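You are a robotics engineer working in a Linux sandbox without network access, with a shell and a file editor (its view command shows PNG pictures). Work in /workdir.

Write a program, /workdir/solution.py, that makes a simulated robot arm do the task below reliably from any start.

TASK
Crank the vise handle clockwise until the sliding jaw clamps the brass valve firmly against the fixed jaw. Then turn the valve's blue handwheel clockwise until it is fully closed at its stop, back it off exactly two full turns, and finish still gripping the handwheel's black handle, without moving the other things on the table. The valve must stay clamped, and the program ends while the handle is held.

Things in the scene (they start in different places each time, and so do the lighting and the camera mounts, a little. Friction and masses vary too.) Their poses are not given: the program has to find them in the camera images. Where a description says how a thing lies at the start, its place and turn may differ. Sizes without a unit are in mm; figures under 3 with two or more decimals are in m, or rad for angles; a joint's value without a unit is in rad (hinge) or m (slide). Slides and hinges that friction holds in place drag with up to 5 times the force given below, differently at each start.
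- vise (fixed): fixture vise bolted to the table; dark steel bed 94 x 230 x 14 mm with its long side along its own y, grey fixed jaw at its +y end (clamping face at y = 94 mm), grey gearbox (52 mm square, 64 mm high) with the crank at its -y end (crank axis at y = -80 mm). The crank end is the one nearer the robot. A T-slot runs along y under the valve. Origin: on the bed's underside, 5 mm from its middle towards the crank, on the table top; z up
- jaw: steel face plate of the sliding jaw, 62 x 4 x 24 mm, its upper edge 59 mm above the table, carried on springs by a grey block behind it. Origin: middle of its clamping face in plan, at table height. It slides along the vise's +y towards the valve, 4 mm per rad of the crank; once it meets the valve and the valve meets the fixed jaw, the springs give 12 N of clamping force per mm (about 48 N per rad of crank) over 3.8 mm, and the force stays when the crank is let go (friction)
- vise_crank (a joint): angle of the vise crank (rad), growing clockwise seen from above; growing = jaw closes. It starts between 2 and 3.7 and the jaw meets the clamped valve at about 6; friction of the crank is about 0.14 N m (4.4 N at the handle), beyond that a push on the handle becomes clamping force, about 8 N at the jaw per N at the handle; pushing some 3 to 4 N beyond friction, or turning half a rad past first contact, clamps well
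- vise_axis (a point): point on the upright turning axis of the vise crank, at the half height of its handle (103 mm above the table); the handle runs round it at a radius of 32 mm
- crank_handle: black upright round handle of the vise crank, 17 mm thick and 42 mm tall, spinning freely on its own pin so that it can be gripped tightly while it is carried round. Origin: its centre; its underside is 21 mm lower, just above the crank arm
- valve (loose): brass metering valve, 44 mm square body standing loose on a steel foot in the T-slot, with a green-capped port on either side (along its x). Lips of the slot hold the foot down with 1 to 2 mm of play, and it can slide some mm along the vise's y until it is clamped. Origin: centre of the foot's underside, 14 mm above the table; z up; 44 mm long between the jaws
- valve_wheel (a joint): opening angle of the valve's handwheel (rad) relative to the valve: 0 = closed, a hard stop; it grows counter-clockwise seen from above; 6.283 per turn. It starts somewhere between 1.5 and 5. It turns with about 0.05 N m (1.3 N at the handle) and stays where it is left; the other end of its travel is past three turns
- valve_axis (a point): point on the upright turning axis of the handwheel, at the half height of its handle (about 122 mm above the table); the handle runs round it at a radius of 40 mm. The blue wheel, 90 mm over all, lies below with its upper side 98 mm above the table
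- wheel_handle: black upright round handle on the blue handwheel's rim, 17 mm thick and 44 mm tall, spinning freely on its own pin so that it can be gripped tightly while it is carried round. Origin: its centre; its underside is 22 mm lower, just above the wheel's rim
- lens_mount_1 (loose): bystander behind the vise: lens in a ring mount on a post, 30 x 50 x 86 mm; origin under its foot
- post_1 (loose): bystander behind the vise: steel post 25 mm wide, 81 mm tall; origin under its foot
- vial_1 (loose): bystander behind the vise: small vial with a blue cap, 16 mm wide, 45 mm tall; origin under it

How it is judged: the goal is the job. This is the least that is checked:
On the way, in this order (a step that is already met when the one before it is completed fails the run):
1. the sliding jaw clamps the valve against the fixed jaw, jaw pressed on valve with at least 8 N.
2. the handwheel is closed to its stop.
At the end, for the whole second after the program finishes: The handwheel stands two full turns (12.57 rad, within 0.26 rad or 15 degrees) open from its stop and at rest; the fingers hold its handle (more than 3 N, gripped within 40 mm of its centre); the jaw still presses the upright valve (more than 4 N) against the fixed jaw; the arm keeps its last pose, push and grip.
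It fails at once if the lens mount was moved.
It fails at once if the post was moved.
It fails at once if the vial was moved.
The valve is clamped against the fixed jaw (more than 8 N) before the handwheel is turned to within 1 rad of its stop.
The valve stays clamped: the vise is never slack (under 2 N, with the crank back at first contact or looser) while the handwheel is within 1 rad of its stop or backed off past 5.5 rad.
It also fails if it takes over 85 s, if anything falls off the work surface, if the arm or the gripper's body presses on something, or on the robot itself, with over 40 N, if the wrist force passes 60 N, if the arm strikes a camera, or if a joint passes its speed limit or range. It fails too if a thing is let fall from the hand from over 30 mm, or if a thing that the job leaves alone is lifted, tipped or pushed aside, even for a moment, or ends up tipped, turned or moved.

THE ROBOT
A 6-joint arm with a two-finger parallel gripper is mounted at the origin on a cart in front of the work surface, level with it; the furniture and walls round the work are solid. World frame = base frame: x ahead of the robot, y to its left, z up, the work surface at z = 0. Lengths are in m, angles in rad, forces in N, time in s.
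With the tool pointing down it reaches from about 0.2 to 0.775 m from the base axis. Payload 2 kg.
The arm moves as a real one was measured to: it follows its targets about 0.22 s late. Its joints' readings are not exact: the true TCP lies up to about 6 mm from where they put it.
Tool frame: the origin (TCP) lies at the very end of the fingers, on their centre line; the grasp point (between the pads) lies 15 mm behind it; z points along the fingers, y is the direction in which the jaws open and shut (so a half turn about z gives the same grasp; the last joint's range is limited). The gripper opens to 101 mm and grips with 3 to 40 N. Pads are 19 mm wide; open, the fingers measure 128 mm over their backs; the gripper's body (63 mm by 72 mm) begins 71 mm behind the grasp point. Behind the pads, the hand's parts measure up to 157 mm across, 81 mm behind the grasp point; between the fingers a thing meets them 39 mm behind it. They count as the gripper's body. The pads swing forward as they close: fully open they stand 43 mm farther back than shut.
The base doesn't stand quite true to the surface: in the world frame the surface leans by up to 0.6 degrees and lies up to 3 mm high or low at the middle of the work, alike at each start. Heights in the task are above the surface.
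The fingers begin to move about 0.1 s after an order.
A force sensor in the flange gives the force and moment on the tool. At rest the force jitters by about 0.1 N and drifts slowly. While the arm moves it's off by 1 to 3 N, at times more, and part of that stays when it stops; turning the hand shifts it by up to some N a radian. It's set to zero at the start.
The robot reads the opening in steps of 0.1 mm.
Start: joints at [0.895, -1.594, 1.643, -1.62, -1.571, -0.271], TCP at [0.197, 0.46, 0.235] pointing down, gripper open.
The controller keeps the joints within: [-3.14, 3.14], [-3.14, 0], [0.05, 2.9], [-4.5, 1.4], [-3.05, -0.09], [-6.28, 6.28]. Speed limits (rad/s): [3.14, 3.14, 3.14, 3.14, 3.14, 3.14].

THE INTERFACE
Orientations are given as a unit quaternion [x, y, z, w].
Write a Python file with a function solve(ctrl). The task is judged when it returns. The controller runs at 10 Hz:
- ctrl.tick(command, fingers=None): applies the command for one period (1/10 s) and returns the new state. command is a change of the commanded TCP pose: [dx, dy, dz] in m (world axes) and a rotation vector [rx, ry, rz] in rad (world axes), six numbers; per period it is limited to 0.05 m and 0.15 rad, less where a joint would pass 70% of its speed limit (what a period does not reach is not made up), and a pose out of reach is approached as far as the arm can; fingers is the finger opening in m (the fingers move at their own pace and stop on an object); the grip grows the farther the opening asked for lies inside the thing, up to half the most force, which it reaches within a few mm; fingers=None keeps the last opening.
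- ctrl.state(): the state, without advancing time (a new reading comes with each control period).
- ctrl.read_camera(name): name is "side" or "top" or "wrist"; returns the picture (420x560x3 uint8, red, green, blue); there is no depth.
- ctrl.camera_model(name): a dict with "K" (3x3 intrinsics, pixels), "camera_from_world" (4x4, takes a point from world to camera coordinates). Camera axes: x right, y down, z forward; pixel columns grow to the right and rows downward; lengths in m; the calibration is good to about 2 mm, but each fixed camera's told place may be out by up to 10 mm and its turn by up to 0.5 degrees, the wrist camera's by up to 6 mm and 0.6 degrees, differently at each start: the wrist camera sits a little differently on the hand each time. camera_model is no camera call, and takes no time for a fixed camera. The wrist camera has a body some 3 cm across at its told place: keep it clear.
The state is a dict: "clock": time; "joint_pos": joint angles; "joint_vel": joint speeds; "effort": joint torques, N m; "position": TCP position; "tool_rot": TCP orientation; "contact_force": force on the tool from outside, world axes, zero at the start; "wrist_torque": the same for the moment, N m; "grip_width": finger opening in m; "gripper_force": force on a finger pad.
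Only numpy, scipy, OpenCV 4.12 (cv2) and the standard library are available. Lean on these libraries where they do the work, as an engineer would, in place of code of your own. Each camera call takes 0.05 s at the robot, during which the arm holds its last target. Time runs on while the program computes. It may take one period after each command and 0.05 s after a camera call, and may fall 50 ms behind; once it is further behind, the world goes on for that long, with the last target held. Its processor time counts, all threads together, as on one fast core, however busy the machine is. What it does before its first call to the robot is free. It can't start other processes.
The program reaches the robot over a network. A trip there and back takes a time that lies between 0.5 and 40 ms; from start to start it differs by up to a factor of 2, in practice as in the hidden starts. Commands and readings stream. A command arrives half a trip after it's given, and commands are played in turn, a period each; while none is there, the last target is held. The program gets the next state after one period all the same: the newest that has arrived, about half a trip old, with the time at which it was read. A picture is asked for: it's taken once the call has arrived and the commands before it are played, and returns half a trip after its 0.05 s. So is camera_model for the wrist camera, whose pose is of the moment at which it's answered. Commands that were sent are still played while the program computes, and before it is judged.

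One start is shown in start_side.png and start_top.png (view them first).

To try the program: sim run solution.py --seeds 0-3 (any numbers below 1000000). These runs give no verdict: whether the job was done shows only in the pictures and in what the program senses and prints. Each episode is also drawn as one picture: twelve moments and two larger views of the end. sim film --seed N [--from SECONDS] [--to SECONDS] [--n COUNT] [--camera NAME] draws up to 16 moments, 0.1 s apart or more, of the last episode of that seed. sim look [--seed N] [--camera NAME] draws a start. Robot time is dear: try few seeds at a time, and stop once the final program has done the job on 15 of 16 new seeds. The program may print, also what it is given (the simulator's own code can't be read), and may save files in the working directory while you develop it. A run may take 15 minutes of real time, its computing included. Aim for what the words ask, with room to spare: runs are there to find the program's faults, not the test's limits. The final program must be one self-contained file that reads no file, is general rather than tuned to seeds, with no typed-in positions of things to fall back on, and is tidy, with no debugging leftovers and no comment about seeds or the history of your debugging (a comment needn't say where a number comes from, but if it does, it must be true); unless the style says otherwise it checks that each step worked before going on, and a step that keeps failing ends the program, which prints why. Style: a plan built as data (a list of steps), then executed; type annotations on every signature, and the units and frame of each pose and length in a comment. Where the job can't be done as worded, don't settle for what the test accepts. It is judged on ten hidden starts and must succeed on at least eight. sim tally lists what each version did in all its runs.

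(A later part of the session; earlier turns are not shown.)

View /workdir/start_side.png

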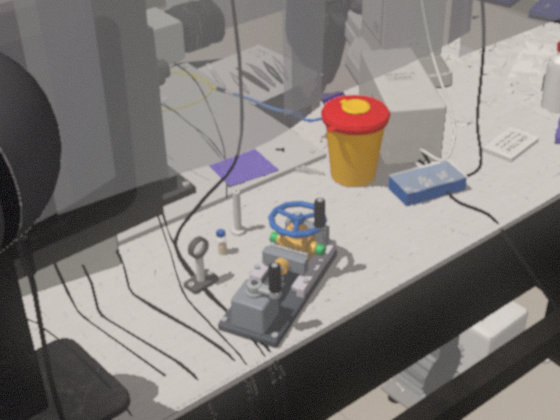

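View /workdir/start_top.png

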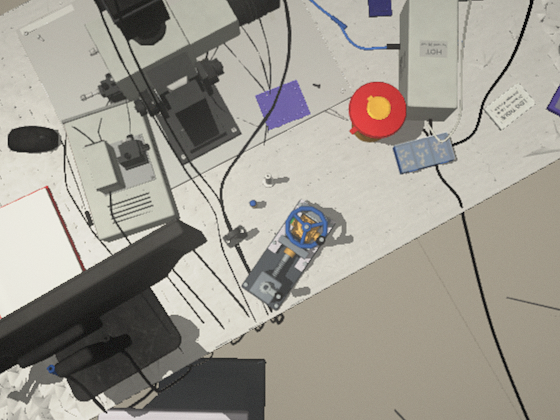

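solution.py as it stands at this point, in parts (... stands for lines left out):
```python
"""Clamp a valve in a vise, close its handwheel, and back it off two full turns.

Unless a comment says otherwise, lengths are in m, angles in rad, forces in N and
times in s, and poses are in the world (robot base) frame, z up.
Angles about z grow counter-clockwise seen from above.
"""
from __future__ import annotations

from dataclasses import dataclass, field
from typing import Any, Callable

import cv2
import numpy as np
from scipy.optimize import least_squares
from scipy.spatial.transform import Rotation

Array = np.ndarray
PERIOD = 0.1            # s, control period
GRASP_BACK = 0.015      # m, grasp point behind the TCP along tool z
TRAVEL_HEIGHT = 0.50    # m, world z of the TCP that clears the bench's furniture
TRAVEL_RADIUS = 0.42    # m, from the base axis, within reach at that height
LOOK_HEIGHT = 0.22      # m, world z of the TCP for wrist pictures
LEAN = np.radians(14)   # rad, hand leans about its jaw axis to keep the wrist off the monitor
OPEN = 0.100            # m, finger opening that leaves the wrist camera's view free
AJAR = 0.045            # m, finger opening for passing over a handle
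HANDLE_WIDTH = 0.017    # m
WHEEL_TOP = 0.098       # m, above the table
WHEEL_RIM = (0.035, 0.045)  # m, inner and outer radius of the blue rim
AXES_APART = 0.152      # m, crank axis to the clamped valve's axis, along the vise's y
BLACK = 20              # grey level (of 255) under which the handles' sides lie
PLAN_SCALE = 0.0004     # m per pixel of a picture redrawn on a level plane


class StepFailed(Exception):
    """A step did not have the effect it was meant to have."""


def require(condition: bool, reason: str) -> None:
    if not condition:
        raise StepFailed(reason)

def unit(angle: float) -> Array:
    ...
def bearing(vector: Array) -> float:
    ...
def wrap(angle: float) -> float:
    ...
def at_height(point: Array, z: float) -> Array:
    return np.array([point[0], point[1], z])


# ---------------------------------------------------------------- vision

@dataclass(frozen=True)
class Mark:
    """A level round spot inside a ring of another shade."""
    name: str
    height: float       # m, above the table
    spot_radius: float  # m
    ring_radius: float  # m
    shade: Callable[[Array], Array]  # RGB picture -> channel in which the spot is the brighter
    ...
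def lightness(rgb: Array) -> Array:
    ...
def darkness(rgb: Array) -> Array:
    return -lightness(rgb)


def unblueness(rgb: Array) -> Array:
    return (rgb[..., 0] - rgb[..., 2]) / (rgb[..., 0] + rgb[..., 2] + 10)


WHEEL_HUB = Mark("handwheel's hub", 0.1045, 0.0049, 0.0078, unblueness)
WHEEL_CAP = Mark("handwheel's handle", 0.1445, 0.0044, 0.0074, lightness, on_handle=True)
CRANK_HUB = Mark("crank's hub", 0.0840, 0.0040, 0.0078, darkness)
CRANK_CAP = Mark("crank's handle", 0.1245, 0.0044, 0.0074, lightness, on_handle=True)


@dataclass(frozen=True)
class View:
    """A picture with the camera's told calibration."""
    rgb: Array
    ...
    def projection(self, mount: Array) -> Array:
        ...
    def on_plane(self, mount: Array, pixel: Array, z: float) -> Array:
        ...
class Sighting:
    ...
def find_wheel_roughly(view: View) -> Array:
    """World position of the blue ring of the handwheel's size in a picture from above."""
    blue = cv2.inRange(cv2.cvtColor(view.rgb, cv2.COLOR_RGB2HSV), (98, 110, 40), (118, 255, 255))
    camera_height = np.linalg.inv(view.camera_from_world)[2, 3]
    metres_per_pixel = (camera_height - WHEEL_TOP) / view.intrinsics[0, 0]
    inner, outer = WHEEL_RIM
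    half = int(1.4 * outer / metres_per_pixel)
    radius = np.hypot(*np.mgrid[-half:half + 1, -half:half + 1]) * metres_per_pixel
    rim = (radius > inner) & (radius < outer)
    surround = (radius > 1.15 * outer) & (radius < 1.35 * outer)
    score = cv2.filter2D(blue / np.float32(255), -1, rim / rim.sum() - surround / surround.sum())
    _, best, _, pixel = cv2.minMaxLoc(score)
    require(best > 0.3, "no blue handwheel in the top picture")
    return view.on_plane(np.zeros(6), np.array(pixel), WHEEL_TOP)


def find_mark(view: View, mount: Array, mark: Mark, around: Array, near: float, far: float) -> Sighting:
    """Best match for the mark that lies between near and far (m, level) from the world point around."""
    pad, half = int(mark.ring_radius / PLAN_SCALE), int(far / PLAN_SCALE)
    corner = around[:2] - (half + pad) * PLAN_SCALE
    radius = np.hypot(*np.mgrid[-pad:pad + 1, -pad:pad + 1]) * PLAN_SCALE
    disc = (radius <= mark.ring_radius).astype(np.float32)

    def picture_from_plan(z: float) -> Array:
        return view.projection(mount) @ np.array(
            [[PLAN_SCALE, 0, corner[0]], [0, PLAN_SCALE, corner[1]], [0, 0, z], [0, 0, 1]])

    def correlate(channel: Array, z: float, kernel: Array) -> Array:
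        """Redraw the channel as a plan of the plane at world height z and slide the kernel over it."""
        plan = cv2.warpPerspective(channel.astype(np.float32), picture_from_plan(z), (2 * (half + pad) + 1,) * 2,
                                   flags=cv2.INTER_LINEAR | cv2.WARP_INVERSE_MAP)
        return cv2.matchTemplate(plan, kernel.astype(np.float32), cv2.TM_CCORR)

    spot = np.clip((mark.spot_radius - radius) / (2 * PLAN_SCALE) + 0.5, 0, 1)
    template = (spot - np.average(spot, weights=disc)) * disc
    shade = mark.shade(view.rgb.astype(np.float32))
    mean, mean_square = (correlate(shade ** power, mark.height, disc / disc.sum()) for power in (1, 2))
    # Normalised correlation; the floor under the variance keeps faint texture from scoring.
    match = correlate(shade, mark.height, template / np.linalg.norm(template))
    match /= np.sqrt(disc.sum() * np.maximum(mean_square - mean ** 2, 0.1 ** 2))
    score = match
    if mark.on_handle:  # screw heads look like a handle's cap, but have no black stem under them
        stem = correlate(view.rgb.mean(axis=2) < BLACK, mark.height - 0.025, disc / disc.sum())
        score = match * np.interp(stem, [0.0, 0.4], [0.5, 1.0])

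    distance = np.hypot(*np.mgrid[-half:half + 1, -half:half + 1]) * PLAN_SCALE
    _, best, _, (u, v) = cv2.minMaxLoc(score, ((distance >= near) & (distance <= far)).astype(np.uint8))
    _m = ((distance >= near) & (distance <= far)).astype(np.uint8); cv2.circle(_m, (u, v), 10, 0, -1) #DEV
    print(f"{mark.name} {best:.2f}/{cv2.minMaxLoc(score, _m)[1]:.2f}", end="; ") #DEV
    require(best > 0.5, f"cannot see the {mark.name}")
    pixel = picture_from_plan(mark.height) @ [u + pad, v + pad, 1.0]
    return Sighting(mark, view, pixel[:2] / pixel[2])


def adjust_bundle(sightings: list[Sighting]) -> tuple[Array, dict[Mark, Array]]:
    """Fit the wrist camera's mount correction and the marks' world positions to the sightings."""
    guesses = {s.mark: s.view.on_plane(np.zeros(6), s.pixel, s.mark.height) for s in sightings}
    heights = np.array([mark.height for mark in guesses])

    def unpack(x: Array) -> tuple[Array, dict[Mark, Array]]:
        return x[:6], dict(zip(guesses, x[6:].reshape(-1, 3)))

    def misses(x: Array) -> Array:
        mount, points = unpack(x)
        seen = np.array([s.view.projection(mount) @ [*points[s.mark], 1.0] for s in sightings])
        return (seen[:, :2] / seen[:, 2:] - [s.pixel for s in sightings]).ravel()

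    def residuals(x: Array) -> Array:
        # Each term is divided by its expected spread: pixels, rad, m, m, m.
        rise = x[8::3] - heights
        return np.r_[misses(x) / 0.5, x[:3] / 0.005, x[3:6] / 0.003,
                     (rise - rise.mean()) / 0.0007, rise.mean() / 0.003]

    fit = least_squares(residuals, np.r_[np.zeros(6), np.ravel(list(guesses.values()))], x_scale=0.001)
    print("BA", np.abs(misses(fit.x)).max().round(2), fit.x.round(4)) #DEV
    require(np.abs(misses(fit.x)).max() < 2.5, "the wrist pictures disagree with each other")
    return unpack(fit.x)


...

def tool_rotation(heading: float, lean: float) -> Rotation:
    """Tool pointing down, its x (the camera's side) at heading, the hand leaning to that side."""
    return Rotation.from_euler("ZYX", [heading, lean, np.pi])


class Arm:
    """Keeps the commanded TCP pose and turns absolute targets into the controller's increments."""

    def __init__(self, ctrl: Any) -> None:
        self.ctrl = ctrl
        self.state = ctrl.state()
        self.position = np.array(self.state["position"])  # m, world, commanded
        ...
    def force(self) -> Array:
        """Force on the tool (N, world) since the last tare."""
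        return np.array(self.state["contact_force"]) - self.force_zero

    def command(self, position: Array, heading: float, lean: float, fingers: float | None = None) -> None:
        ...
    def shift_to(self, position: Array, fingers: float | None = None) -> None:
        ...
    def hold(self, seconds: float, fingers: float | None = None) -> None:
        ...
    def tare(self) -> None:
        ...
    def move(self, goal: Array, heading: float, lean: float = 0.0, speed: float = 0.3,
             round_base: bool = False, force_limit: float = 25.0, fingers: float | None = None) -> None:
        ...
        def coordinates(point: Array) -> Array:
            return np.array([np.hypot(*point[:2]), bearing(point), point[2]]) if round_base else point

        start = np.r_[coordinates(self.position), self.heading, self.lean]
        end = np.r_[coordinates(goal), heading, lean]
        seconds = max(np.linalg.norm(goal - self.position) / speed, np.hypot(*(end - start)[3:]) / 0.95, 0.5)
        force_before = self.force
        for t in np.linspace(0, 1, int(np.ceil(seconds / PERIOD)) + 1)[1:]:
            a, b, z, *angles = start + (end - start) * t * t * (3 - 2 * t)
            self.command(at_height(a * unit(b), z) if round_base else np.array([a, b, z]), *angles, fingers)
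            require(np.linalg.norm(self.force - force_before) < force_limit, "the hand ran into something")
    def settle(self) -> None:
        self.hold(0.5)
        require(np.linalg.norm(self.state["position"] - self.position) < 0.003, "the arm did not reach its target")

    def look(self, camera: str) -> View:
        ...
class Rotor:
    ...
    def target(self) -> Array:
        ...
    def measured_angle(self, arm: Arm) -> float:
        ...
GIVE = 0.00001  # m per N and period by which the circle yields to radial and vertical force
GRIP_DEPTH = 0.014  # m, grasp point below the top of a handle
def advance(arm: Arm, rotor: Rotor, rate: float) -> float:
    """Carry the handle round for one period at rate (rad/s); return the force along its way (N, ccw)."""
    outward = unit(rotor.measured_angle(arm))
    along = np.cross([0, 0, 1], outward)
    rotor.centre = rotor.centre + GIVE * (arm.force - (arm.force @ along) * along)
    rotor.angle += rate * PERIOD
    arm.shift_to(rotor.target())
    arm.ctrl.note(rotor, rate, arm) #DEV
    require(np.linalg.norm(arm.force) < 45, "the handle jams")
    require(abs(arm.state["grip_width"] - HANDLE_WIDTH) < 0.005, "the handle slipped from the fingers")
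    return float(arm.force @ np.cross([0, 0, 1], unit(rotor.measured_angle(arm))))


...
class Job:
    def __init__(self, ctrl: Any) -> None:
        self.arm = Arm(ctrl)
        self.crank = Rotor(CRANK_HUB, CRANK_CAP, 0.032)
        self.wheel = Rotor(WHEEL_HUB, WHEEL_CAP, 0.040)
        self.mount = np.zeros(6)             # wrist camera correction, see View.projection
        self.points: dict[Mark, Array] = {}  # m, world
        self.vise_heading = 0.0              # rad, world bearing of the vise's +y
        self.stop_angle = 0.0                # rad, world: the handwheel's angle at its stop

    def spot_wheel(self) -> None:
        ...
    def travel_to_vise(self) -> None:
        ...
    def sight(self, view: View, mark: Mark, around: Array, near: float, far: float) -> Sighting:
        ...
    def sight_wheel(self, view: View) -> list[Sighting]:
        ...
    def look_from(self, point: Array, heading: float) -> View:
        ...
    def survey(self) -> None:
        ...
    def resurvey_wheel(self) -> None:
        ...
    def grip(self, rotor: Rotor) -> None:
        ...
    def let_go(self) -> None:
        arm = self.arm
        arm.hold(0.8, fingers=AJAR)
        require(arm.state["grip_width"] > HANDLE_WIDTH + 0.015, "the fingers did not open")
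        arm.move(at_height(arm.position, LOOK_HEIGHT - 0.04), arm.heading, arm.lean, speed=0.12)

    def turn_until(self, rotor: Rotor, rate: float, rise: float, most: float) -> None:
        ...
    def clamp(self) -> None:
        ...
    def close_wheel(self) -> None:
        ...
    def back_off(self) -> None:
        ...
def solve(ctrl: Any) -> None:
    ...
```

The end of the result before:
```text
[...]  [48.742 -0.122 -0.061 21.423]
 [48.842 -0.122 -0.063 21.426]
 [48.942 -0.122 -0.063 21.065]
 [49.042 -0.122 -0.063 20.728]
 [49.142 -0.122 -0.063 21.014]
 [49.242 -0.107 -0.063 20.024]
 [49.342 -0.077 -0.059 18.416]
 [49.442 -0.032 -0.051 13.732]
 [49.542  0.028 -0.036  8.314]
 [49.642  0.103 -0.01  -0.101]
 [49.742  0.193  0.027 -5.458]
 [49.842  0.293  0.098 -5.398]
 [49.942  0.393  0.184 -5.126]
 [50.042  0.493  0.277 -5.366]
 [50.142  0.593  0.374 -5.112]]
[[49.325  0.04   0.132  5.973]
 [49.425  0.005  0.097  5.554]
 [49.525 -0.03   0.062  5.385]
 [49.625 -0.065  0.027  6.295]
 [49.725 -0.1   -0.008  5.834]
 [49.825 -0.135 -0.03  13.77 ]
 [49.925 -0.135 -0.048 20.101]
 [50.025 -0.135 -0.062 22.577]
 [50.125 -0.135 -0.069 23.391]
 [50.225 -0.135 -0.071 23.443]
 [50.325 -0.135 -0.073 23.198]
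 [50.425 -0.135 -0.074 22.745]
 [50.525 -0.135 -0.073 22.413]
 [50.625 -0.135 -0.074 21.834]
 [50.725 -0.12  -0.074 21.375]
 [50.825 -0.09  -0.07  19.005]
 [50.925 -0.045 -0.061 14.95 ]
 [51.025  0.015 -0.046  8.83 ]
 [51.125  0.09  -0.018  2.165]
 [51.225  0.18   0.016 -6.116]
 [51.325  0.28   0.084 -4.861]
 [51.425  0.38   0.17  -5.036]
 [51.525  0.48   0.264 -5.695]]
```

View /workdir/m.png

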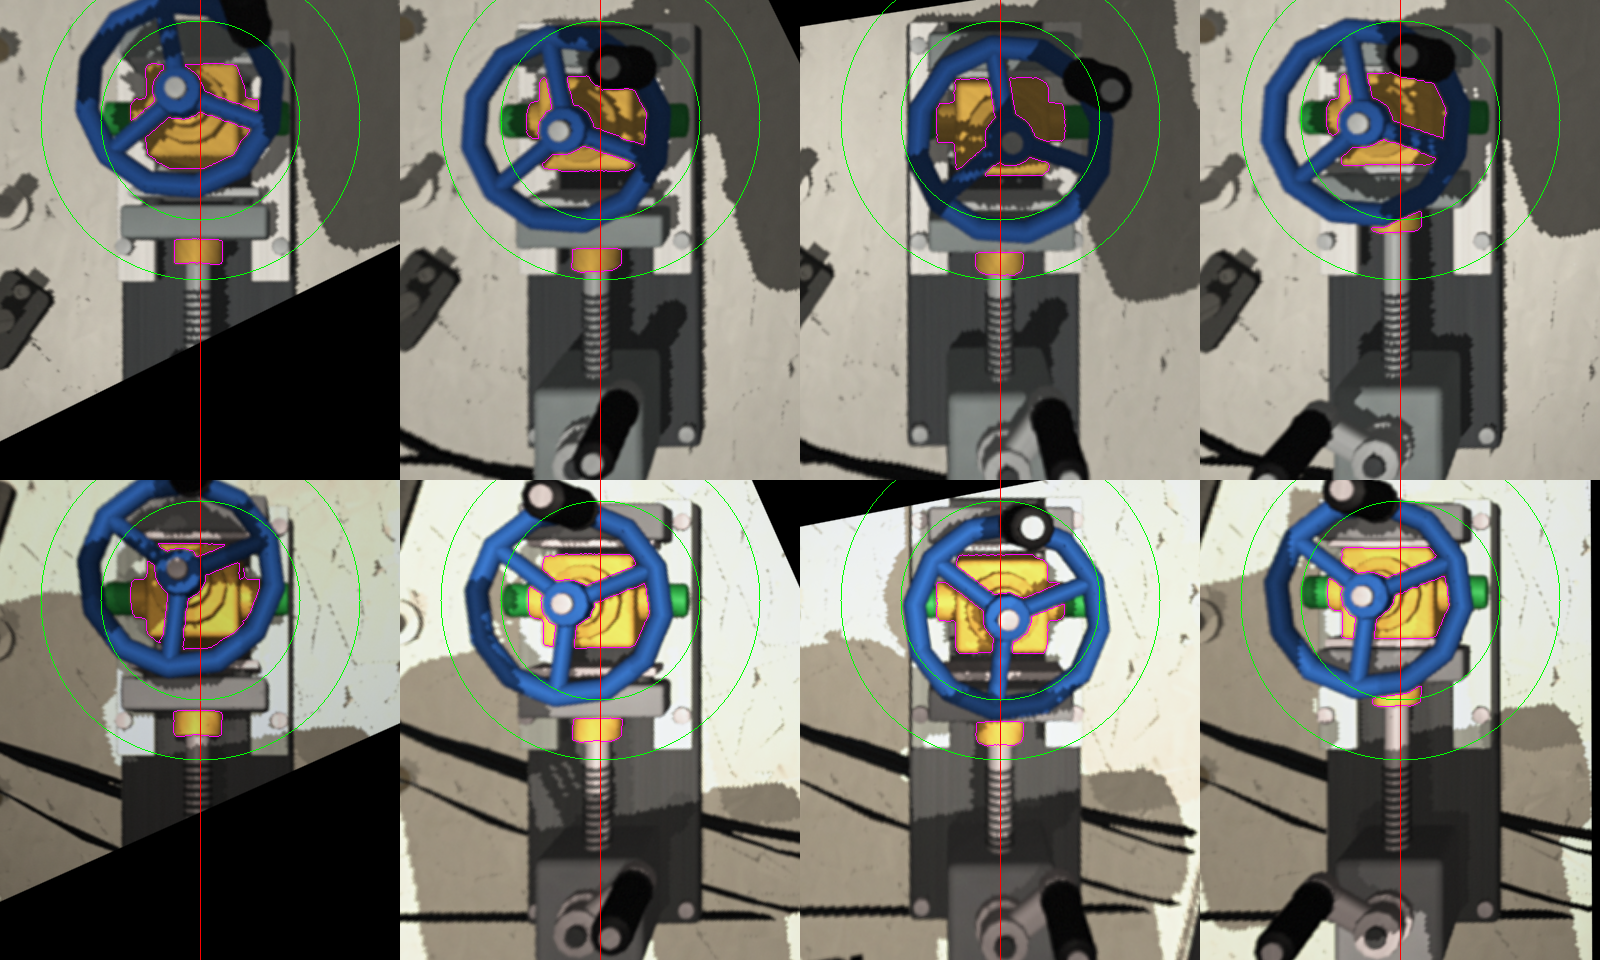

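```bash
cd /workdir; cat > src.py <<'E'
"""Clamp a valve in a vise, close its handwheel, and back it off two full turns.

The top camera finds the handwheel roughly. Wrist pictures from three sides then give
both axes and both handles, and correct the wrist camera's mount. Each handle is carried
round a circle that yields to sideways force; the push along the circle shows when the
vise clamps and when the handwheel meets its stop.

Lengths are in m, angles in rad, forces in N and times in s. Poses are in the world
(robot base) frame, z up, unless a comment says otherwise. A bearing is an angle about z
from the world's +x, counter-clockwise (ccw) seen from above.
"""
from __future__ import annotations

from dataclasses import dataclass, field
from functools import partial
from typing import Any, Callable

import cv2
import numpy as np
from scipy.optimize import least_squares
from scipy.spatial.transform import Rotation

Array = np.ndarray

# Robot
PERIOD = 0.1             # s, control period
GRASP_BACK = 0.015       # m, grasp point behind the TCP along tool z
TRAVEL_HEIGHT = 0.50     # m, world z of the TCP that clears the monitor on the bench
TRAVEL_RADIUS = 0.42     # m, TCP from the base axis; within reach at that height
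LOOK_HEIGHT = 0.22       # m, world z of the TCP for wrist pictures
LEAN = np.radians(14)    # rad, about the jaw axis; keeps the wrist away from the monitor
OPEN = 0.100             # m, finger opening that leaves the wrist camera's view free
AJAR = 0.045             # m, finger opening for passing over a handle
GRIP_DEPTH = 0.014       # m, grasp point below the top of a handle
GIVE = 1.5e-5            # m per N and period by which a held handle's path yields to force

# Vise and valve
HANDLE_WIDTH = 0.017     # m
WHEEL_TOP = 0.098        # m, above the table
WHEEL_RIM = (0.035, 0.045)    # m, inner and outer radius of the blue rim
COLLAR_HEIGHT = 0.047    # m, above the table: brass collar of the vise's lead screw
COLLAR_BAND = (0.048, 0.080)  # m, level distances of that collar from the handwheel's axis
AXES_APART = 0.152       # m, crank axis to the clamped valve's axis, along the vise's y
CRANK_CONTACT = 6.0      # rad of crank at which the jaw meets the valve, roughly
BACK_OFF = 4 * np.pi     # rad, two full turns of the handwheel

# Pictures
BLACK = 20               # grey level (of 255) under which the handles' sides lie
PLAN_SCALE = 0.0004      # m per pixel of a picture redrawn on a level plane


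class StepFailed(Exception):
    """A step did not have the effect it was meant to have."""


def require(condition: bool, reason: str) -> None:
    if not condition:
        raise StepFailed(reason)


def unit(angle: float) -> Array:
    """Level unit vector (world) with this bearing."""
    return np.array([np.cos(angle), np.sin(angle), 0.0])


def bearing(vector: Array) -> float:
    return float(np.arctan2(vector[1], vector[0]))


def unwrapped(angle: float, near: float) -> float:
    """The angle, give or take whole turns, that lies closest to near."""
    return float(near + (angle - near + np.pi) % (2 * np.pi) - np.pi)


def at_height(point: Array, z: float) -> Array:
    """The world point (m) moved up or down to world z (m)."""
    return np.array([point[0], point[1], z])


def level_distance(a: Array, b: Array) -> float:
    """Distance (m) of two world points in plan."""
    return float(np.linalg.norm((a - b)[:2]))


# ---------------------------------------------------------------- vision

def lightness(rgb: Array) -> Array:
    return np.log(rgb.mean(axis=2) + 10)


def darkness(rgb: Array) -> Array:
    return -lightness(rgb)


def unblueness(rgb: Array) -> Array:
    return (rgb[..., 0] - rgb[..., 2]) / (rgb[..., 0] + rgb[..., 2] + 10)


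@dataclass(frozen=True)
class Mark:
    """A level round spot inside a ring of another shade."""
    name: str
    height: float       # m, above the table
    spot_radius: float  # m
    ring_radius: float  # m
    shade: Callable[[Array], Array]  # RGB picture -> channel in which the spot is the brighter
    on_handle: bool = False


WHEEL_HUB = Mark("handwheel's hub", 0.1045, 0.0049, 0.0078, unblueness)
WHEEL_CAP = Mark("handwheel's handle", 0.1445, 0.0044, 0.0074, lightness, on_handle=True)
CRANK_HUB = Mark("crank's hub", 0.0840, 0.0040, 0.0078, darkness)
CRANK_CAP = Mark("crank's handle", 0.1245, 0.0044, 0.0074, lightness, on_handle=True)


@dataclass(frozen=True)
class View:
    """A picture with its camera's calibration."""
    rgb: Array
    intrinsics: Array         # 3x3, pixels
    camera_from_world: Array  # 4x4, m

    def corrected(self, mount: Array) -> View:
        """The view with its camera frame turned by mount[:3] (rad) and shifted by mount[3:] (m)."""
        correction = np.eye(4)
        correction[:3, :3], correction[:3, 3] = Rotation.from_rotvec(mount[:3]).as_matrix(), mount[3:]
        return View(self.rgb, self.intrinsics, correction @ self.camera_from_world)

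    def project(self, point: Array) -> Array:
        """Pixel of a world point (m)."""
        pixel = self.intrinsics @ self.camera_from_world[:3] @ [*point, 1.0]
        return pixel[:2] / pixel[2]

    def homography(self, z: float) -> Array:
        """Takes world (x, y, 1) (m) on the level plane at world z (m) to pixels."""
        return self.intrinsics @ self.camera_from_world[:3] @ np.array([[1, 0, 0], [0, 1, 0], [0, 0, z], [0, 0, 1]])

    def on_plane(self, pixel: Array, z: float) -> Array:
        """World point (m) at world z (m) that is seen at this pixel."""
        point = np.linalg.solve(self.homography(z), [*pixel, 1.0])
        return at_height(point / point[2], z)

    def plan(self, channel: Array, centre: Array, half: int) -> Array:
        """The channel redrawn on the level plane through centre (m, world), half pixels each way.

        Columns run along world x and rows along world y.
        """
        x, y = centre[:2] - half * PLAN_SCALE
        warp = self.homography(centre[2]) @ np.array([[PLAN_SCALE, 0, x], [0, PLAN_SCALE, y], [0, 0, 1]])
        return cv2.warpPerspective(channel.astype(np.float32), warp, (2 * half + 1, 2 * half + 1),
                                   flags=cv2.INTER_LINEAR | cv2.WARP_INVERSE_MAP)


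@dataclass(frozen=True)
class Sighting:
    mark: Mark
    view: View
    point: Array  # m, world, as this view alone places the mark


def radii(half: int, scale: float = PLAN_SCALE) -> Array:
    """Distance (m) of each pixel from the middle of a square, half pixels each way, at scale m per pixel."""
    return np.hypot(*np.mgrid[-half:half + 1, -half:half + 1]) * scale


def peak_in_band(score: Array, centre: Array, band: tuple[float, float]) -> tuple[float, Array]:
    """Top score of a plan round centre (m, world) within the band of distances (m), and its world point."""
    half = len(score) // 2
    _, best, _, pixel = cv2.minMaxLoc(score, cv2.inRange(radii(half), *band))
    _m = cv2.inRange(radii(half), *band); cv2.circle(_m, pixel, 15, 0, -1) #DEV
    print(f"{best:.2f}/{cv2.minMaxLoc(score, _m)[1]:.2f}", end=" ") #DEV
    return best, centre + np.r_[np.subtract(pixel, half) * PLAN_SCALE, 0.0]


def find_wheel_roughly(view: View) -> Array:
    """World position (m) of the blue ring of the handwheel's size in a picture from above."""
    blue = cv2.inRange(cv2.cvtColor(view.rgb, cv2.COLOR_RGB2HSV), (98, 110, 40), (118, 255, 255))
    scale = (np.linalg.inv(view.camera_from_world)[2, 3] - WHEEL_TOP) / view.intrinsics[0, 0]  # m per pixel
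    inner, outer = WHEEL_RIM
    radius = radii(int(1.4 * outer / scale), scale)
    rim = (radius > inner) & (radius < outer)
    surround = (radius > 1.15 * outer) & (radius < 1.35 * outer)
    score = cv2.filter2D(blue / np.float32(255), -1, rim / rim.sum() - surround / surround.sum())
    _, best, _, pixel = cv2.minMaxLoc(score)
    print(f"top {best:.2f}", end=" ") #DEV
    require(best > 0.25, "no blue handwheel in the top picture")
    return view.on_plane(np.array(pixel), WHEEL_TOP)


def find_vise_bearing_roughly(view: View, wheel: Array) -> float:
    """Bearing of the vise's +y, from the lead screw's brass collar to the handwheel's axis (m, world)."""
    brass = cv2.inRange(cv2.cvtColor(view.rgb, cv2.COLOR_RGB2HSV), (10, 110, 50), (32, 255, 255))
    centre = at_height(wheel, COLLAR_HEIGHT)
    plan = view.plan(brass / 255, centre, int(1.2 * COLLAR_BAND[1] / PLAN_SCALE))
    plan[radii(len(plan) // 2) < COLLAR_BAND[0]] = 0  # the valve is brass too
    best, collar = peak_in_band(cv2.GaussianBlur(plan, (0, 0), 0.006 / PLAN_SCALE), centre, COLLAR_BAND)
    require(best > 0.2, "cannot see the lead screw's collar")
    return bearing(centre - collar)


def find_mark(view: View, mark: Mark, around: Array, band: tuple[float, float]) -> Sighting:
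    """Best match for the mark within the band of level distances (m) from around (m, world)."""
    pad, half = int(mark.ring_radius / PLAN_SCALE), int(band[1] / PLAN_SCALE)
    disc = (radii(pad) <= mark.ring_radius).astype(float)
    spot = np.clip((mark.spot_radius - radii(pad)) / (2 * PLAN_SCALE) + 0.5, 0, 1)
    template = (spot - np.average(spot, weights=disc)) * disc

    def correlate(channel: Array, z: float, kernel: Array) -> Array:
        """Slide the kernel over the channel's plan at world z (m)."""
        plan = view.plan(channel, at_height(around, z), half + pad)
        return cv2.matchTemplate(plan, kernel.astype(np.float32), cv2.TM_CCORR)

    # Normalised correlation; the floor under the variance keeps faint texture from scoring.
    shade = mark.shade(view.rgb.astype(np.float32))
    mean, mean_square = (correlate(shade ** power, mark.height, disc / disc.sum()) for power in (1, 2))
    score = correlate(shade, mark.height, template / np.linalg.norm(template))
    score /= np.sqrt(disc.sum() * np.maximum(mean_square - mean ** 2, 0.1 ** 2))
    if mark.on_handle:  # screw heads look like a handle's cap, but have no black stem under them
        stem = correlate(view.rgb.mean(axis=2) < BLACK, mark.height - 0.025, disc / disc.sum())
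        score *= np.interp(stem, [0.0, 0.4], [0.65, 1.0])

    best, point = peak_in_band(score, at_height(around, mark.height), band)
    require(best > 0.5, f"cannot see the {mark.name}")
    return Sighting(mark, view, point)


def adjust_bundle(sightings: list[Sighting]) -> tuple[Array, dict[Mark, Array]]:
    """Fit the wrist camera's mount (see View.corrected) and the marks' world positions (m)."""
    guesses = {s.mark: s.point for s in sightings}
    heights = np.array([mark.height for mark in guesses])
    pixels = np.array([s.view.project(s.point) for s in sightings])

    def unpack(x: Array) -> tuple[Array, dict[Mark, Array]]:
        return x[:6], dict(zip(guesses, x[6:].reshape(-1, 3)))

    def misses(x: Array) -> Array:
        mount, points = unpack(x)
        return ([s.view.corrected(mount).project(points[s.mark]) for s in sightings] - pixels).ravel()

    def residuals(x: Array) -> Array:
        # Each term is divided by its expected spread, in pixels, rad, m, m and m.
        rise = x[8::3] - heights
        return np.r_[misses(x) / 0.5, x[:3] / 0.005, x[3:6] / 0.003,
                     (rise - rise.mean()) / 0.0007, rise.mean() / 0.003]

    fit = least_squares(residuals, np.r_[np.zeros(6), np.ravel(list(guesses.values()))], x_scale=0.001)
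    print("\nBA", np.abs(misses(fit.x)).max().round(2), (fit.x*1e3).round(1)) #DEV
    require(np.abs(misses(fit.x)).max() < 2.5, "the wrist pictures disagree with each other")
    return unpack(fit.x)


# ---------------------------------------------------------------- arm

def tool_rotation(heading: float, lean: float) -> Rotation:
    """Tool pointing down, its x (the camera's side) at bearing heading, the hand leaning to that side."""
    return Rotation.from_euler("ZYX", [heading, lean, np.pi])


class Arm:
    """Keeps the commanded TCP pose and turns absolute targets into the controller's increments."""

    def __init__(self, ctrl: Any) -> None:
        self.ctrl = ctrl
        self.state = ctrl.state()
        self.position = np.array(self.state["position"])  # m, world, commanded TCP
        self.heading = bearing(Rotation.from_quat(self.state["tool_rot"]).apply([1, 0, 0]))  # rad, world
        self.lean = 0.0                # rad, from upright
        self.force_zero = np.zeros(3)  # N, world

    @property
    def force(self) -> Array:
        """Force on the tool (N, world) since the last tare."""
        return np.array(self.state["contact_force"]) - self.force_zero

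    def command(self, position: Array, heading: float, lean: float, fingers: float | None = None) -> None:
        """One period towards a TCP position (m, world), orientation (rad) and finger opening (m)."""
        turn = tool_rotation(heading, lean) * tool_rotation(self.heading, self.lean).inv()
        self.state = self.ctrl.tick([*(position - self.position), *turn.as_rotvec()], fingers)
        self.position, self.heading, self.lean = np.array(position), heading, lean

    def hold(self, seconds: float, fingers: float | None = None) -> None:
        for _ in range(round(seconds / PERIOD)):
            self.command(self.position, self.heading, self.lean, fingers)

    def tare(self) -> None:
        readings = []
        for _ in range(3):
            self.hold(PERIOD)
            readings.append(self.state["contact_force"])
        self.force_zero = np.mean(readings, axis=0)

    def move(self, goal: Array, heading: float, lean: float = 0.0, speed: float = 0.15,
             round_base: bool = False, force_limit: float = 25.0, fingers: float | None = None) -> None:
        """Smooth free move of the TCP to goal (m, world), straight or round the base, at a mean speed (m/s)."""
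        def coordinates(point: Array) -> Array:
            return np.array([np.hypot(*point[:2]), bearing(point), point[2]]) if round_base else point

        start = np.r_[coordinates(self.position), self.heading, self.lean]
        end = np.r_[coordinates(goal), heading, lean]
        turn_rate = 0.95  # rad/s, mean; the peak stays within the controller's limit per period
        seconds = max(np.linalg.norm(goal - self.position) / speed, np.hypot(*(end - start)[3:]) / turn_rate, 0.5)
        force_before = self.force
        for t in np.linspace(0, 1, int(np.ceil(seconds / PERIOD)) + 1)[1:]:
            a, b, z, *angles = start + (end - start) * t * t * (3 - 2 * t)
            self.command(at_height(a * unit(b), z) if round_base else np.array([a, b, z]), *angles, fingers)
            self.ctrl.share = max(self.ctrl.share, np.linalg.norm(self.force - force_before) / force_limit) #DEV
            require(np.linalg.norm(self.force - force_before) < force_limit, "the hand ran into something")

    def settle(self) -> None:
        self.hold(0.5)
        require(np.linalg.norm(self.state["position"] - self.position) < 0.003, "the arm did not reach its target")

    def look(self, camera: str) -> View:
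        rgb = self.ctrl.read_camera(camera)
        model = self.ctrl.camera_model(camera)
        return View(rgb, np.array(model["K"]), np.array(model["camera_from_world"]))


# ---------------------------------------------------------------- turning a handle

@dataclass
class Rotor:
    """The crank or the handwheel, carried round by its handle."""
    arm: Arm
    hub: Mark
    cap: Mark
    radius: float       # m, axis to handle
    centre: Array = field(default_factory=lambda: np.zeros(3))  # m, world: centre of the TCP's circle
    angle: float = 0.0  # rad, commanded bearing of the handle from the axis, counting whole turns
    rate: float = 0.0   # rad/s, commanded, ccw

    @property
    def measured_angle(self) -> float:
        return unwrapped(bearing(self.arm.state["position"] - self.centre), self.angle)

    @property
    def tangent(self) -> Array:
        return unit(self.measured_angle + np.pi / 2)

    @property
    def load(self) -> float:
        """Force (N) of the handle on the hand along the circle, ccw."""
        return float(self.arm.force @ self.tangent)

    def advance(self, rate: float) -> None:
        """Carry the handle round for one period at rate (rad/s, ccw), yielding across its path."""
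        arm = self.arm
        self.centre = self.centre + GIVE * (arm.force - self.load * self.tangent)
        self.rate = rate
        self.angle += rate * PERIOD
        arm.command(self.centre + self.radius * unit(self.angle), arm.heading, arm.lean)
        arm.ctrl.note(self, rate, arm) #DEV
        require(np.linalg.norm(arm.force) < 42, f"the {self.cap.name} jams")
        require(abs(arm.state["grip_width"] - HANDLE_WIDTH) < 0.004, f"the {self.cap.name} is not in the fingers")

    def turn(self, rate: float) -> None:
        """One period of turning, easing towards rate (rad/s, ccw)."""
        self.advance(float(np.clip(rate, self.rate - 0.15, self.rate + 0.15)))

    def pause(self, seconds: float) -> None:
        for _ in range(round(seconds / PERIOD)):
            self.advance(0.0)

    def unload(self) -> None:
        """Give way along the circle until the hand hardly pushes, so that the TCP shows the true angle."""
        for _ in range(10):
            self.advance(GIVE * self.load / (self.radius * PERIOD))


def friction_level(loads: list[float]) -> float:
    """Typical load (N) of steady turning; the first readings, while the arm winds up, are left out."""
    return float(np.median(loads[min(6, len(loads) - 1):]))


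# ---------------------------------------------------------------- the job

class Job:
    """What is known of the scene, and the steps that act on it."""

    def __init__(self, ctrl: Any) -> None:
        self.arm = Arm(ctrl)
        self.crank = Rotor(self.arm, CRANK_HUB, CRANK_CAP, 0.032)
        self.wheel = Rotor(self.arm, WHEEL_HUB, WHEEL_CAP, 0.040)
        self.mount = np.zeros(6)             # wrist camera correction, see View.corrected
        self.points: dict[Mark, Array] = {}  # m, world
        self.look_height = LOOK_HEIGHT       # m, world z of the TCP
        self.vise_y = 0.0                    # rad, bearing of the vise's +y
        self.stop_angle = 0.0                # rad, the handwheel's Rotor.angle at its stop

    @property
    def vise_x(self) -> float:
        """Bearing of the vise's +x."""
        return self.vise_y - np.pi / 2

    # Both handles point along the vise's -x at joint value 0, and start within half a turn of its +x.
    @property
    def crank_value(self) -> float:
        """The crank's joint value (rad), growing clockwise."""
        return np.pi - (self.crank.measured_angle - self.vise_x)

    @property
    def wheel_value(self) -> float:
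        """The handwheel's opening (rad) as expected from the handle's bearing."""
        return np.pi + (self.wheel.measured_angle - self.vise_x)

    def spot_wheel(self) -> None:
        self.points[WHEEL_HUB] = find_wheel_roughly(self.arm.look("top"))

    def travel_to_vise(self) -> None:
        """Rise clear of the monitor, swing over it, and come down near the handwheel."""
        arm, wheel = self.arm, self.points[WHEEL_HUB]
        outward, aside = bearing(wheel), 0.08  # rad about the base axis
        rise = Rotation.from_euler("z", aside).apply(at_height(arm.position, TRAVEL_HEIGHT))
        arm.move(rise, arm.heading + aside, speed=0.22)
        arm.move(at_height(TRAVEL_RADIUS * unit(outward), TRAVEL_HEIGHT), outward - 1.7, speed=0.26, round_base=True)
        arm.move(at_height(wheel - 0.02 * unit(outward), LOOK_HEIGHT), outward - np.pi, speed=0.22)

    def look_from(self, along: float, back: float, heading: float, higher: float = 0.0) -> View:
        """Wrist picture, the TCP being back (m) from the handwheel's axis against the bearing along."""
        spot = at_height(self.points[WHEEL_HUB] - back * unit(along), self.look_height + higher)
        self.arm.move(spot, heading, fingers=OPEN)
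        self.arm.settle()
        return self.arm.look("wrist").corrected(self.mount)

    def look_higher(self) -> None:
        self.look_height += 0.02

    def sight_wheel(self, view: View) -> tuple[Sighting, Sighting]:
        hub = find_mark(view, WHEEL_HUB, self.points[WHEEL_HUB], (0.0, 0.045))
        return hub, find_mark(view, WHEEL_CAP, hub.point, (self.wheel.radius - 0.005, self.wheel.radius + 0.005))

    def survey(self) -> None:
        """Locate hubs and handles from three sides, which also calibrates the wrist camera."""
        outward = bearing(self.points[WHEEL_HUB])
        view = self.look_from(outward, 0.02, outward - np.pi)
        sightings = [*self.sight_wheel(view)]
        self.points[WHEEL_HUB] = sightings[0].point
        along = find_vise_bearing_roughly(view, self.points[WHEEL_HUB])

        view = self.look_from(along, 0.04, along - np.pi / 2)
        crank_cap = find_mark(view, CRANK_CAP, self.points[WHEEL_HUB] - AXES_APART * unit(along), (0.0, 0.06))
        sightings += [*self.sight_wheel(view), crank_cap]

        view = self.look_from(along, 0.03, along, higher=0.03)
        crank_cap = find_mark(view, CRANK_CAP, crank_cap.point, (0.0, 0.02))
        crank_hub = find_mark(view, CRANK_HUB, crank_cap.point, (self.crank.radius - 0.004, self.crank.radius + 0.004))
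        sightings += [*self.sight_wheel(view), crank_cap, crank_hub]

        mount, points = adjust_bundle(sightings)
        require(abs(level_distance(points[WHEEL_HUB], points[CRANK_HUB]) - AXES_APART) < 0.012,
                "crank and handwheel are not as far apart as the vise has them")
        for rotor in (self.crank, self.wheel):
            require(abs(level_distance(points[rotor.cap], points[rotor.hub]) - rotor.radius) < 0.002,
                    f"the {rotor.cap.name} is not at its radius from the hub")
        self.mount, self.points = mount, points
        self.vise_y = bearing(points[WHEEL_HUB] - points[CRANK_HUB])
        self.crank.angle = self.wheel.angle = self.vise_x
        print("span", round(level_distance(points[WHEEL_HUB], points[CRANK_HUB]),4), "vise", round(self.vise_y,3), round(along,3), [round(level_distance(points[r.cap],points[r.hub]),4) for r in (self.crank,self.wheel)]) #DEV

    def update(self, sighting: Sighting) -> None:
        """Take a mark's place in plan from a new sighting, keeping its surveyed height."""
        view, mark = sighting.view, sighting.mark
        self.points[mark] = view.on_plane(view.project(sighting.point), self.points[mark][2])

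    def locate_crank(self) -> None:
        view = self.look_from(self.vise_y, 0.03, self.vise_y, higher=0.03)
        band = (self.crank.radius - 0.005, self.crank.radius + 0.005)
        self.update(find_mark(view, CRANK_CAP, self.points[CRANK_HUB], band))

    def locate_wheel(self) -> None:
        """Find the handwheel where the jaw has pushed it, which must be against the fixed jaw."""
        for sighting in self.sight_wheel(self.look_from(self.vise_y, 0.0, self.vise_x)):
            self.update(sighting)
        apart = level_distance(self.points[WHEEL_HUB], self.points[CRANK_HUB])
        print("span", round(apart,4), round(level_distance(self.points[WHEEL_HUB], self.points[WHEEL_CAP]),4)) #DEV
        require(abs(apart - AXES_APART) < 0.004, "the valve does not stand against the fixed jaw")

    def grip(self, rotor: Rotor) -> None:
        """Take the handle from above, the jaws opening along the vise."""
        arm, cap = self.arm, self.points[rotor.cap]
        rotor.angle = unwrapped(bearing(cap - self.points[rotor.hub]), rotor.angle)
        tcp = cap - [0, 0, GRIP_DEPTH] + tool_rotation(self.vise_x, LEAN).apply([0, 0, GRASP_BACK])  # m, world
        rotor.centre = tcp - rotor.radius * unit(rotor.angle)
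        arm.move(tcp + [0, 0, 0.06], self.vise_x, LEAN, fingers=AJAR)
        arm.move(tcp, self.vise_x, LEAN, speed=0.05, force_limit=10.0)
        arm.settle()
        arm.tare()
        arm.hold(1.0, fingers=0.0)
        rotor.pause(0.4)
        print("grip", arm.state["grip_width"], round(arm.state["gripper_force"],1), arm.force.round(1), "q", round(self.crank_value if rotor is self.crank else self.wheel_value,2)) #DEV
        require(arm.state["gripper_force"] > 10, f"the fingers did not close on the {rotor.cap.name}")

    def let_go(self) -> None:
        arm = self.arm
        arm.hold(0.8, fingers=AJAR)
        require(arm.state["grip_width"] > HANDLE_WIDTH + 0.015, "the fingers did not open")
        arm.move(at_height(arm.position, LOOK_HEIGHT - 0.04), arm.heading, arm.lean, speed=0.12, force_limit=45.0)

    def start_over(self, rotor: Rotor, regrip: bool) -> None:
        """Let go, find the handle again and, if asked, take it again."""
        self.let_go()
        if rotor is self.crank:
            self.locate_crank()
        else:
            self.locate_wheel()
        if regrip:
            self.grip(rotor)

    def clamp(self) -> None:
        """Crank until the push has risen above friction and the crank is half a rad past contact."""
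        crank = self.crank
        free_loads: list[float] = []
        recent: list[float] = []
        while True:
            free = self.crank_value < CRANK_CONTACT - 0.2
            crank.turn(-0.65 if free else -0.3)
            recent = [*recent[-2:], crank.load]
            if free or len(free_loads) <= 6:
                free_loads.append(crank.load)
            friction = friction_level(free_loads)
            clamped = self.crank_value > CRANK_CONTACT + 0.5 and np.mean(recent) > friction + 3.0
            if clamped or crank.load > friction + 10.0:
                break
            require(self.crank_value < CRANK_CONTACT + 1.5, "the jaw meets no resistance")
        print(f"crank friction {friction:.1f} load {crank.load:.1f} q {self.crank_value:.2f}", end=" ") #DEV
        crank.pause(0.4)
        crank.unload()
        print(f"rest q {self.crank_value:.2f} load {crank.load:.1f}") #DEV
        require(self.crank_value > CRANK_CONTACT + 0.3, "the crank stopped before the jaw clamped the valve")

    def close_wheel(self) -> None:
        """Turn clockwise, creeping where the stop is expected, until the push rises sharply and stays."""
        wheel = self.wheel
        loads: list[float] = []
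        while True:
            far = self.wheel_value > 0.5
            wheel.turn(-0.6 if far else -0.14)
            loads.append(wheel.load)
            friction = friction_level(loads[-30:])
            if wheel.load > friction + (8.0 if far else 3.5):
                wheel.pause(0.4)
                if wheel.load > friction + 3.5:
                    break
            require(self.wheel_value > -0.5, "the handwheel meets no stop")
        print(f"wheel friction {friction:.1f} load {wheel.load:.1f} q {self.wheel_value:.3f}", end=" ") #DEV
        wheel.unload()
        print(f"rest q {self.wheel_value:.3f} load {wheel.load:.1f}") #DEV
        require(self.wheel_value < 0.3, "the handwheel stuck short of its stop")
        self.stop_angle = wheel.measured_angle

    def back_off(self) -> None:
        """Open two full turns from the stop and come to rest there, still holding the handle."""
        wheel, goal = self.wheel, self.stop_angle + BACK_OFF
        while (left := goal - wheel.angle) > 0.001:
            wheel.turn(min(0.9, np.sqrt(1.6 * left), left / PERIOD))
        wheel.pause(0.4)
        for _ in range(8):  # make up what the arm lags under the handwheel's friction
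            wheel.advance(float(np.clip(2.0 * (goal - wheel.measured_angle), -0.2, 0.2)))
        wheel.unload()
        self.arm.hold(0.4)
        print(f"end err {wheel.measured_angle - goal:.3f} force {self.arm.force.round(1)} grip {self.arm.state['gripper_force']:.1f} move share {self.arm.ctrl.share:.2f}") #DEV
        require(abs(wheel.measured_angle - goal) < 0.08, "the handwheel is not two turns from its stop")
        require(self.arm.state["gripper_force"] > 10, "the handle is not held")


# ---------------------------------------------------------------- the plan

@dataclass(frozen=True)
class Step:
    name: str
    action: Callable[[], None]                 # raises StepFailed unless it worked
    recover: Callable[[], None] | None = None  # prepares another attempt
    attempts: int = 2


def make_plan(job: Job) -> list[Step]:
    crank, wheel = job.crank, job.wheel
    return [
        Step("spot the handwheel", job.spot_wheel, attempts=3),
        Step("travel to the vise", job.travel_to_vise, attempts=1),
        Step("survey the vise", job.survey, job.look_higher, attempts=3),
        Step("grip the crank", partial(job.grip, crank), partial(job.start_over, crank, regrip=False)),
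        Step("clamp the valve", job.clamp, partial(job.start_over, crank, regrip=True)),
        Step("let go of the crank", job.let_go),
        Step("locate the clamped valve", job.locate_wheel, job.look_higher, attempts=3),
        Step("grip the handwheel", partial(job.grip, wheel), partial(job.start_over, wheel, regrip=False)),
        Step("close the handwheel", job.close_wheel, partial(job.start_over, wheel, regrip=True)),
        Step("back off two turns", job.back_off, partial(job.start_over, wheel, regrip=True)),
    ]


def run_step(step: Step) -> bool:
    for attempt in range(1, step.attempts + 1):
        try:
            if attempt > 1 and step.recover:
                step.recover()
            step.action()
            return True
        except StepFailed as failure:
            print(f"Attempt {attempt} of {step.attempts} to {step.name} failed: {failure}.")
    return False


def solve(ctrl: Any) -> None:
    job = Job(ctrl)
    ctrl.job = job #DEV
    for step in make_plan(job):
        if not run_step(step):
            print(f"Stopped: could not {step.name}.")
            return
    turns = (job.wheel.measured_angle - job.stop_angle) / (2 * np.pi)
    print(f"Done: crank at {job.clamp_value:.2f} rad, handwheel {turns:.3f} turns open from its stop, "
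          f"handle held with {job.arm.state['gripper_force']:.0f} N.")
E
python3 - <<'E'
s=open('src.py').read()
s=s.replace("""        self.stop_angle = 0.0 ""","""        self.clamp_value = 0.0               # rad, the crank's joint value once the valve is clamped
        self.stop_angle = 0.0 """)
s=s.replace("""        require(self.crank_value > CRANK_CONTACT + 0.3,""","""        self.clamp_value = self.crank_value
        require(self.clamp_value > CRANK_CONTACT + 0.3,""")
open('src.py','w').write(s)
w=open('wrap.txt').read()
w=w.replace("s.c=c;","s.c=c; s.share=0;")
w=w.replace("r.measured_angle(arm)","r.measured_angle")
w=w.replace("    try: _solve(r)\n","""    try:
        _solve(r); j=r.job; print('T',j.arm.state['clock'])
        if AUDIT:
            j.let_go(); j.locate_wheel(); j.locate_crank(); P=j.points
            print('AUDIT wheel',round(unwrapped(bearing(P[WHEEL_CAP]-P[WHEEL_HUB])-j.vise_x+np.pi,0),3),'crank',round(unwrapped(np.pi-bearing(P[CRANK_CAP]-P[CRANK_HUB])+j.vise_x,6.5),3))
""")
open('wrap.txt','w').write(w)
E
cat > build.sh <<'E'
grep -v '#DEV' src.py > solution.py
(cat src.py; echo "AUDIT=${1:-0}"; cat wrap.txt) > dev.py
E
sh build.sh 1; sim run dev.py --seeds 1-4
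```

```text
seed 1: ran (68.33 s, 0.05 s of it while the program computed)
  peaks (forces smoothed over 0.04 s; joint_speed as a share of its limit): {'wrist_N': 14.25, 'joint_speed': 0.43}
  printed:
    top 0.68 0.94/0.58 0.84/0.42 0.71/0.63 0.59/0.35 0.95/0.60 0.79/0.39 0.62/0.34 0.54/0.49 0.96/0.56 0.63/0.41 
    BA 0.55 [  -4.5   -2.9    0.2   -4.     2.    -0.7  591.7 -331.8  105.3  628.9 -346.6  146.4  459.4 -281.2  126.1  469.9 -249.4   85.4]
    span 0.1471 vise -0.595 -0.594 [0.0335, 0.0401]
    grip 0.016184 19.5 [ 1.9 -1.2  1. ] q 2.86
    crank friction 5.3 load 8.5 q 6.74 rest q 6.79 load 4.4
    0.95/0.67 0.53/0.34 span 0.1508 0.0402
    grip 0.016048 18.1 [-0.2  0.1  1.1] q 4.93
    wheel friction 3.2 load 13.3 q -0.022 rest q -0.009 load 4.2
    end err -0.003 force [ 0.6 -0.8  1. ] grip 18.4 move share 0.37
    Done: crank at 6.79 rad, handwheel 2.000 turns open from its stop, handle held with 18 N.
    T 62.325
    0.95/0.55 0.56/0.35 span 0.1509 0.0399
    0.79/0.38 AUDIT wheel -0.025 crank 6.77
    log 1685
seed 2: ran (67.28 s)
  peaks (forces smoothed over 0.04 s; joint_speed as a share of its limit): {'wrist_N': 15.34, 'joint_speed': 0.44}
  printed:
    top 0.72 0.95/0.56 0.69/0.43 0.69/0.62 0.85/0.42 0.96/0.63 0.84/0.45 0.75/0.43 0.75/0.51 0.96/0.57 0.92/0.39 
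    BA 0.27 [  -1.9    2.8    1.8    0.6    4.1    0.2  556.9 -287.8  105.7  578.8 -321.3  146.1  444.7 -197.4  126.1  463.4 -172.7   85.4]
    span 0.1483 vise -0.888 -0.918 [0.0309, 0.04]
    grip 0.016184 19.5 [ 0.9 -1.2  1.1] q 2.89
    crank friction 5.2 load 8.6 q 6.77 rest q 6.82 load 4.4
    0.95/0.59 0.84/0.45 span 0.1509 0.04
    grip 0.016048 18.3 [ 0.3 -1.3  0.8] q 4.61
    wheel friction 2.6 load 14.4 q -0.032 rest q -0.016 load 4.9
    end err -0.002 force [ 0.3 -0.9  0.3] grip 18.4 move share 0.17
    Done: crank at 6.82 rad, handwheel 2.000 turns open from its stop, handle held with 18 N.
    T 61.2667
    0.95/0.62 0.89/0.39 span 0.1506 0.0403
    0.75/0.39 AUDIT wheel -0.03 crank 6.754
    log 31878
seed 3: ran (63.09 s)
  peaks (forces smoothed over 0.04 s; joint_speed as a share of its limit): {'wrist_N': 15.07, 'joint_speed': 0.43}
  printed:
    top 0.71 0.95/0.59 0.81/0.36 0.70/0.61 0.87/0.37 0.96/0.62 0.86/0.34 0.87/0.35 0.81/0.44 0.96/0.56 0.83/0.41 
    BA 0.45 [  -2.2   -0.5   -0.6   -0.4    0.6    0.8  578.2 -335.5  103.8  538.6 -346.4  143.9  433.7 -247.3  124.5  465.1 -236.    83.6]
    span 0.1507 vise -0.721 -0.726 [0.0333, 0.0411]
    grip 0.016184 19.2 [ 3.7 -2.1  3.2] q 3.63
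    crank friction 5.5 load 9.3 q 6.74 rest q 6.79 load 4.7
    0.96/0.64 0.93/0.36 span 0.1541 0.041
    grip 0.016184 18.2 [ 1.8 -0.6  1.5] q 2.55
    wheel friction 3.9 load 14.6 q -0.027 rest q -0.013 load 4.5
    end err -0.002 force [ 0.7 -0.9  0.8] grip 18.4 move share 0.24
    Done: crank at 6.79 rad, handwheel 2.000 turns open from its stop, handle held with 18 N.
    T 57.075
    0.96/0.63 0.76/0.42 span 0.154 0.0408
    0.79/0.39 AUDIT wheel -0.023 crank 6.771
    log 8134
seed 4: stopped at 61.31 s: the program stopped with an error, or used up its computing time (61.31 s, 0.12 s of it while the program computed)
  peaks (forces smoothed over 0.04 s; joint_speed as a share of its limit): {'wrist_N': 16.86, 'joint_speed': 0.44}
  printed:
    Traceback (most recent call last):
      File "/workdir/dev.py", line 636, in solve
        j.let_go(); j.locate_wheel(); j.locate_crank(); P=j.points
                                      ~~~~~~~~~~~~~~^^
      File "/workdir/dev.py", line 469, in locate_crank
        self.update(find_mark(view, CRANK_CAP, self.points[CRANK_HUB], band))
                    ~~~~~~~~~^^^^^^^^^^^^^^^^^^^^^^^^^^^^^^^^^^^^^^^^^^^^^^^
      File "/workdir/dev.py", line 223, in find_mark
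        require(best > 0.5, f"cannot see the {mark.name}")
        ~~~~~~~^^^^^^^^^^^^^^^^^^^^^^^^^^^^^^^^^^^^^^^^^^^
      File "/workdir/dev.py", line 58, in require
        raise StepFailed(reason)
    program.StepFailed: cannot see the crank's handle
    top 0.71 0.93/0.63 0.90/0.39 0.69/0.60 0.75/0.36 0.93/0.63 0.91/0.37 0.54/0.32 0.80/0.46 0.93/0.68 0.94/0.42 
    BA 0.41 [  -1.2   -0.4   -0.5   -0.6   -1.     0.3  520.7 -314.7  103.4  485.3 -296.2  144.   403.1 -221.3  124.   427.6 -200.2   83.3]
    span 0.1475 vise -0.888 -0.905 [0.0324, 0.0399]
    grip 0.016184 18.9 [-2.1  1.3  2.3] q 3.12
    crank friction 5.3 load 8.5 q 6.64 rest q 6.69 load 4.0
    0.92/0.58 0.82/0.35 span 0.1521 0.0399
    grip 0.016184 17.6 [-1.3  0.5  1.5] q 1.98
    wheel friction 5.3 load 15.4 q -0.037 rest q -0.022 load 5.8
    end err -0.008 force [ 1.8 -2.4  0.9] grip 18.7 move share 0.27
    Done: crank at 6.69 rad, handwheel 1.999 turns open from its stop, handle held with 19 N.
    T 56.6
    0.92/0.63 0.57/0.37 span 0.1518 0.0403
    0.50/0.34 log 86330
seed 1 drawn, picture: /workdir/pics/film_11_1.png
seed 2 drawn, picture: /workdir/pics/film_11_2.png
seed 3 drawn, picture: /workdir/pics/film_11_3.png
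seed 4 drawn, picture: /workdir/pics/film_11_4.png
4 run
```

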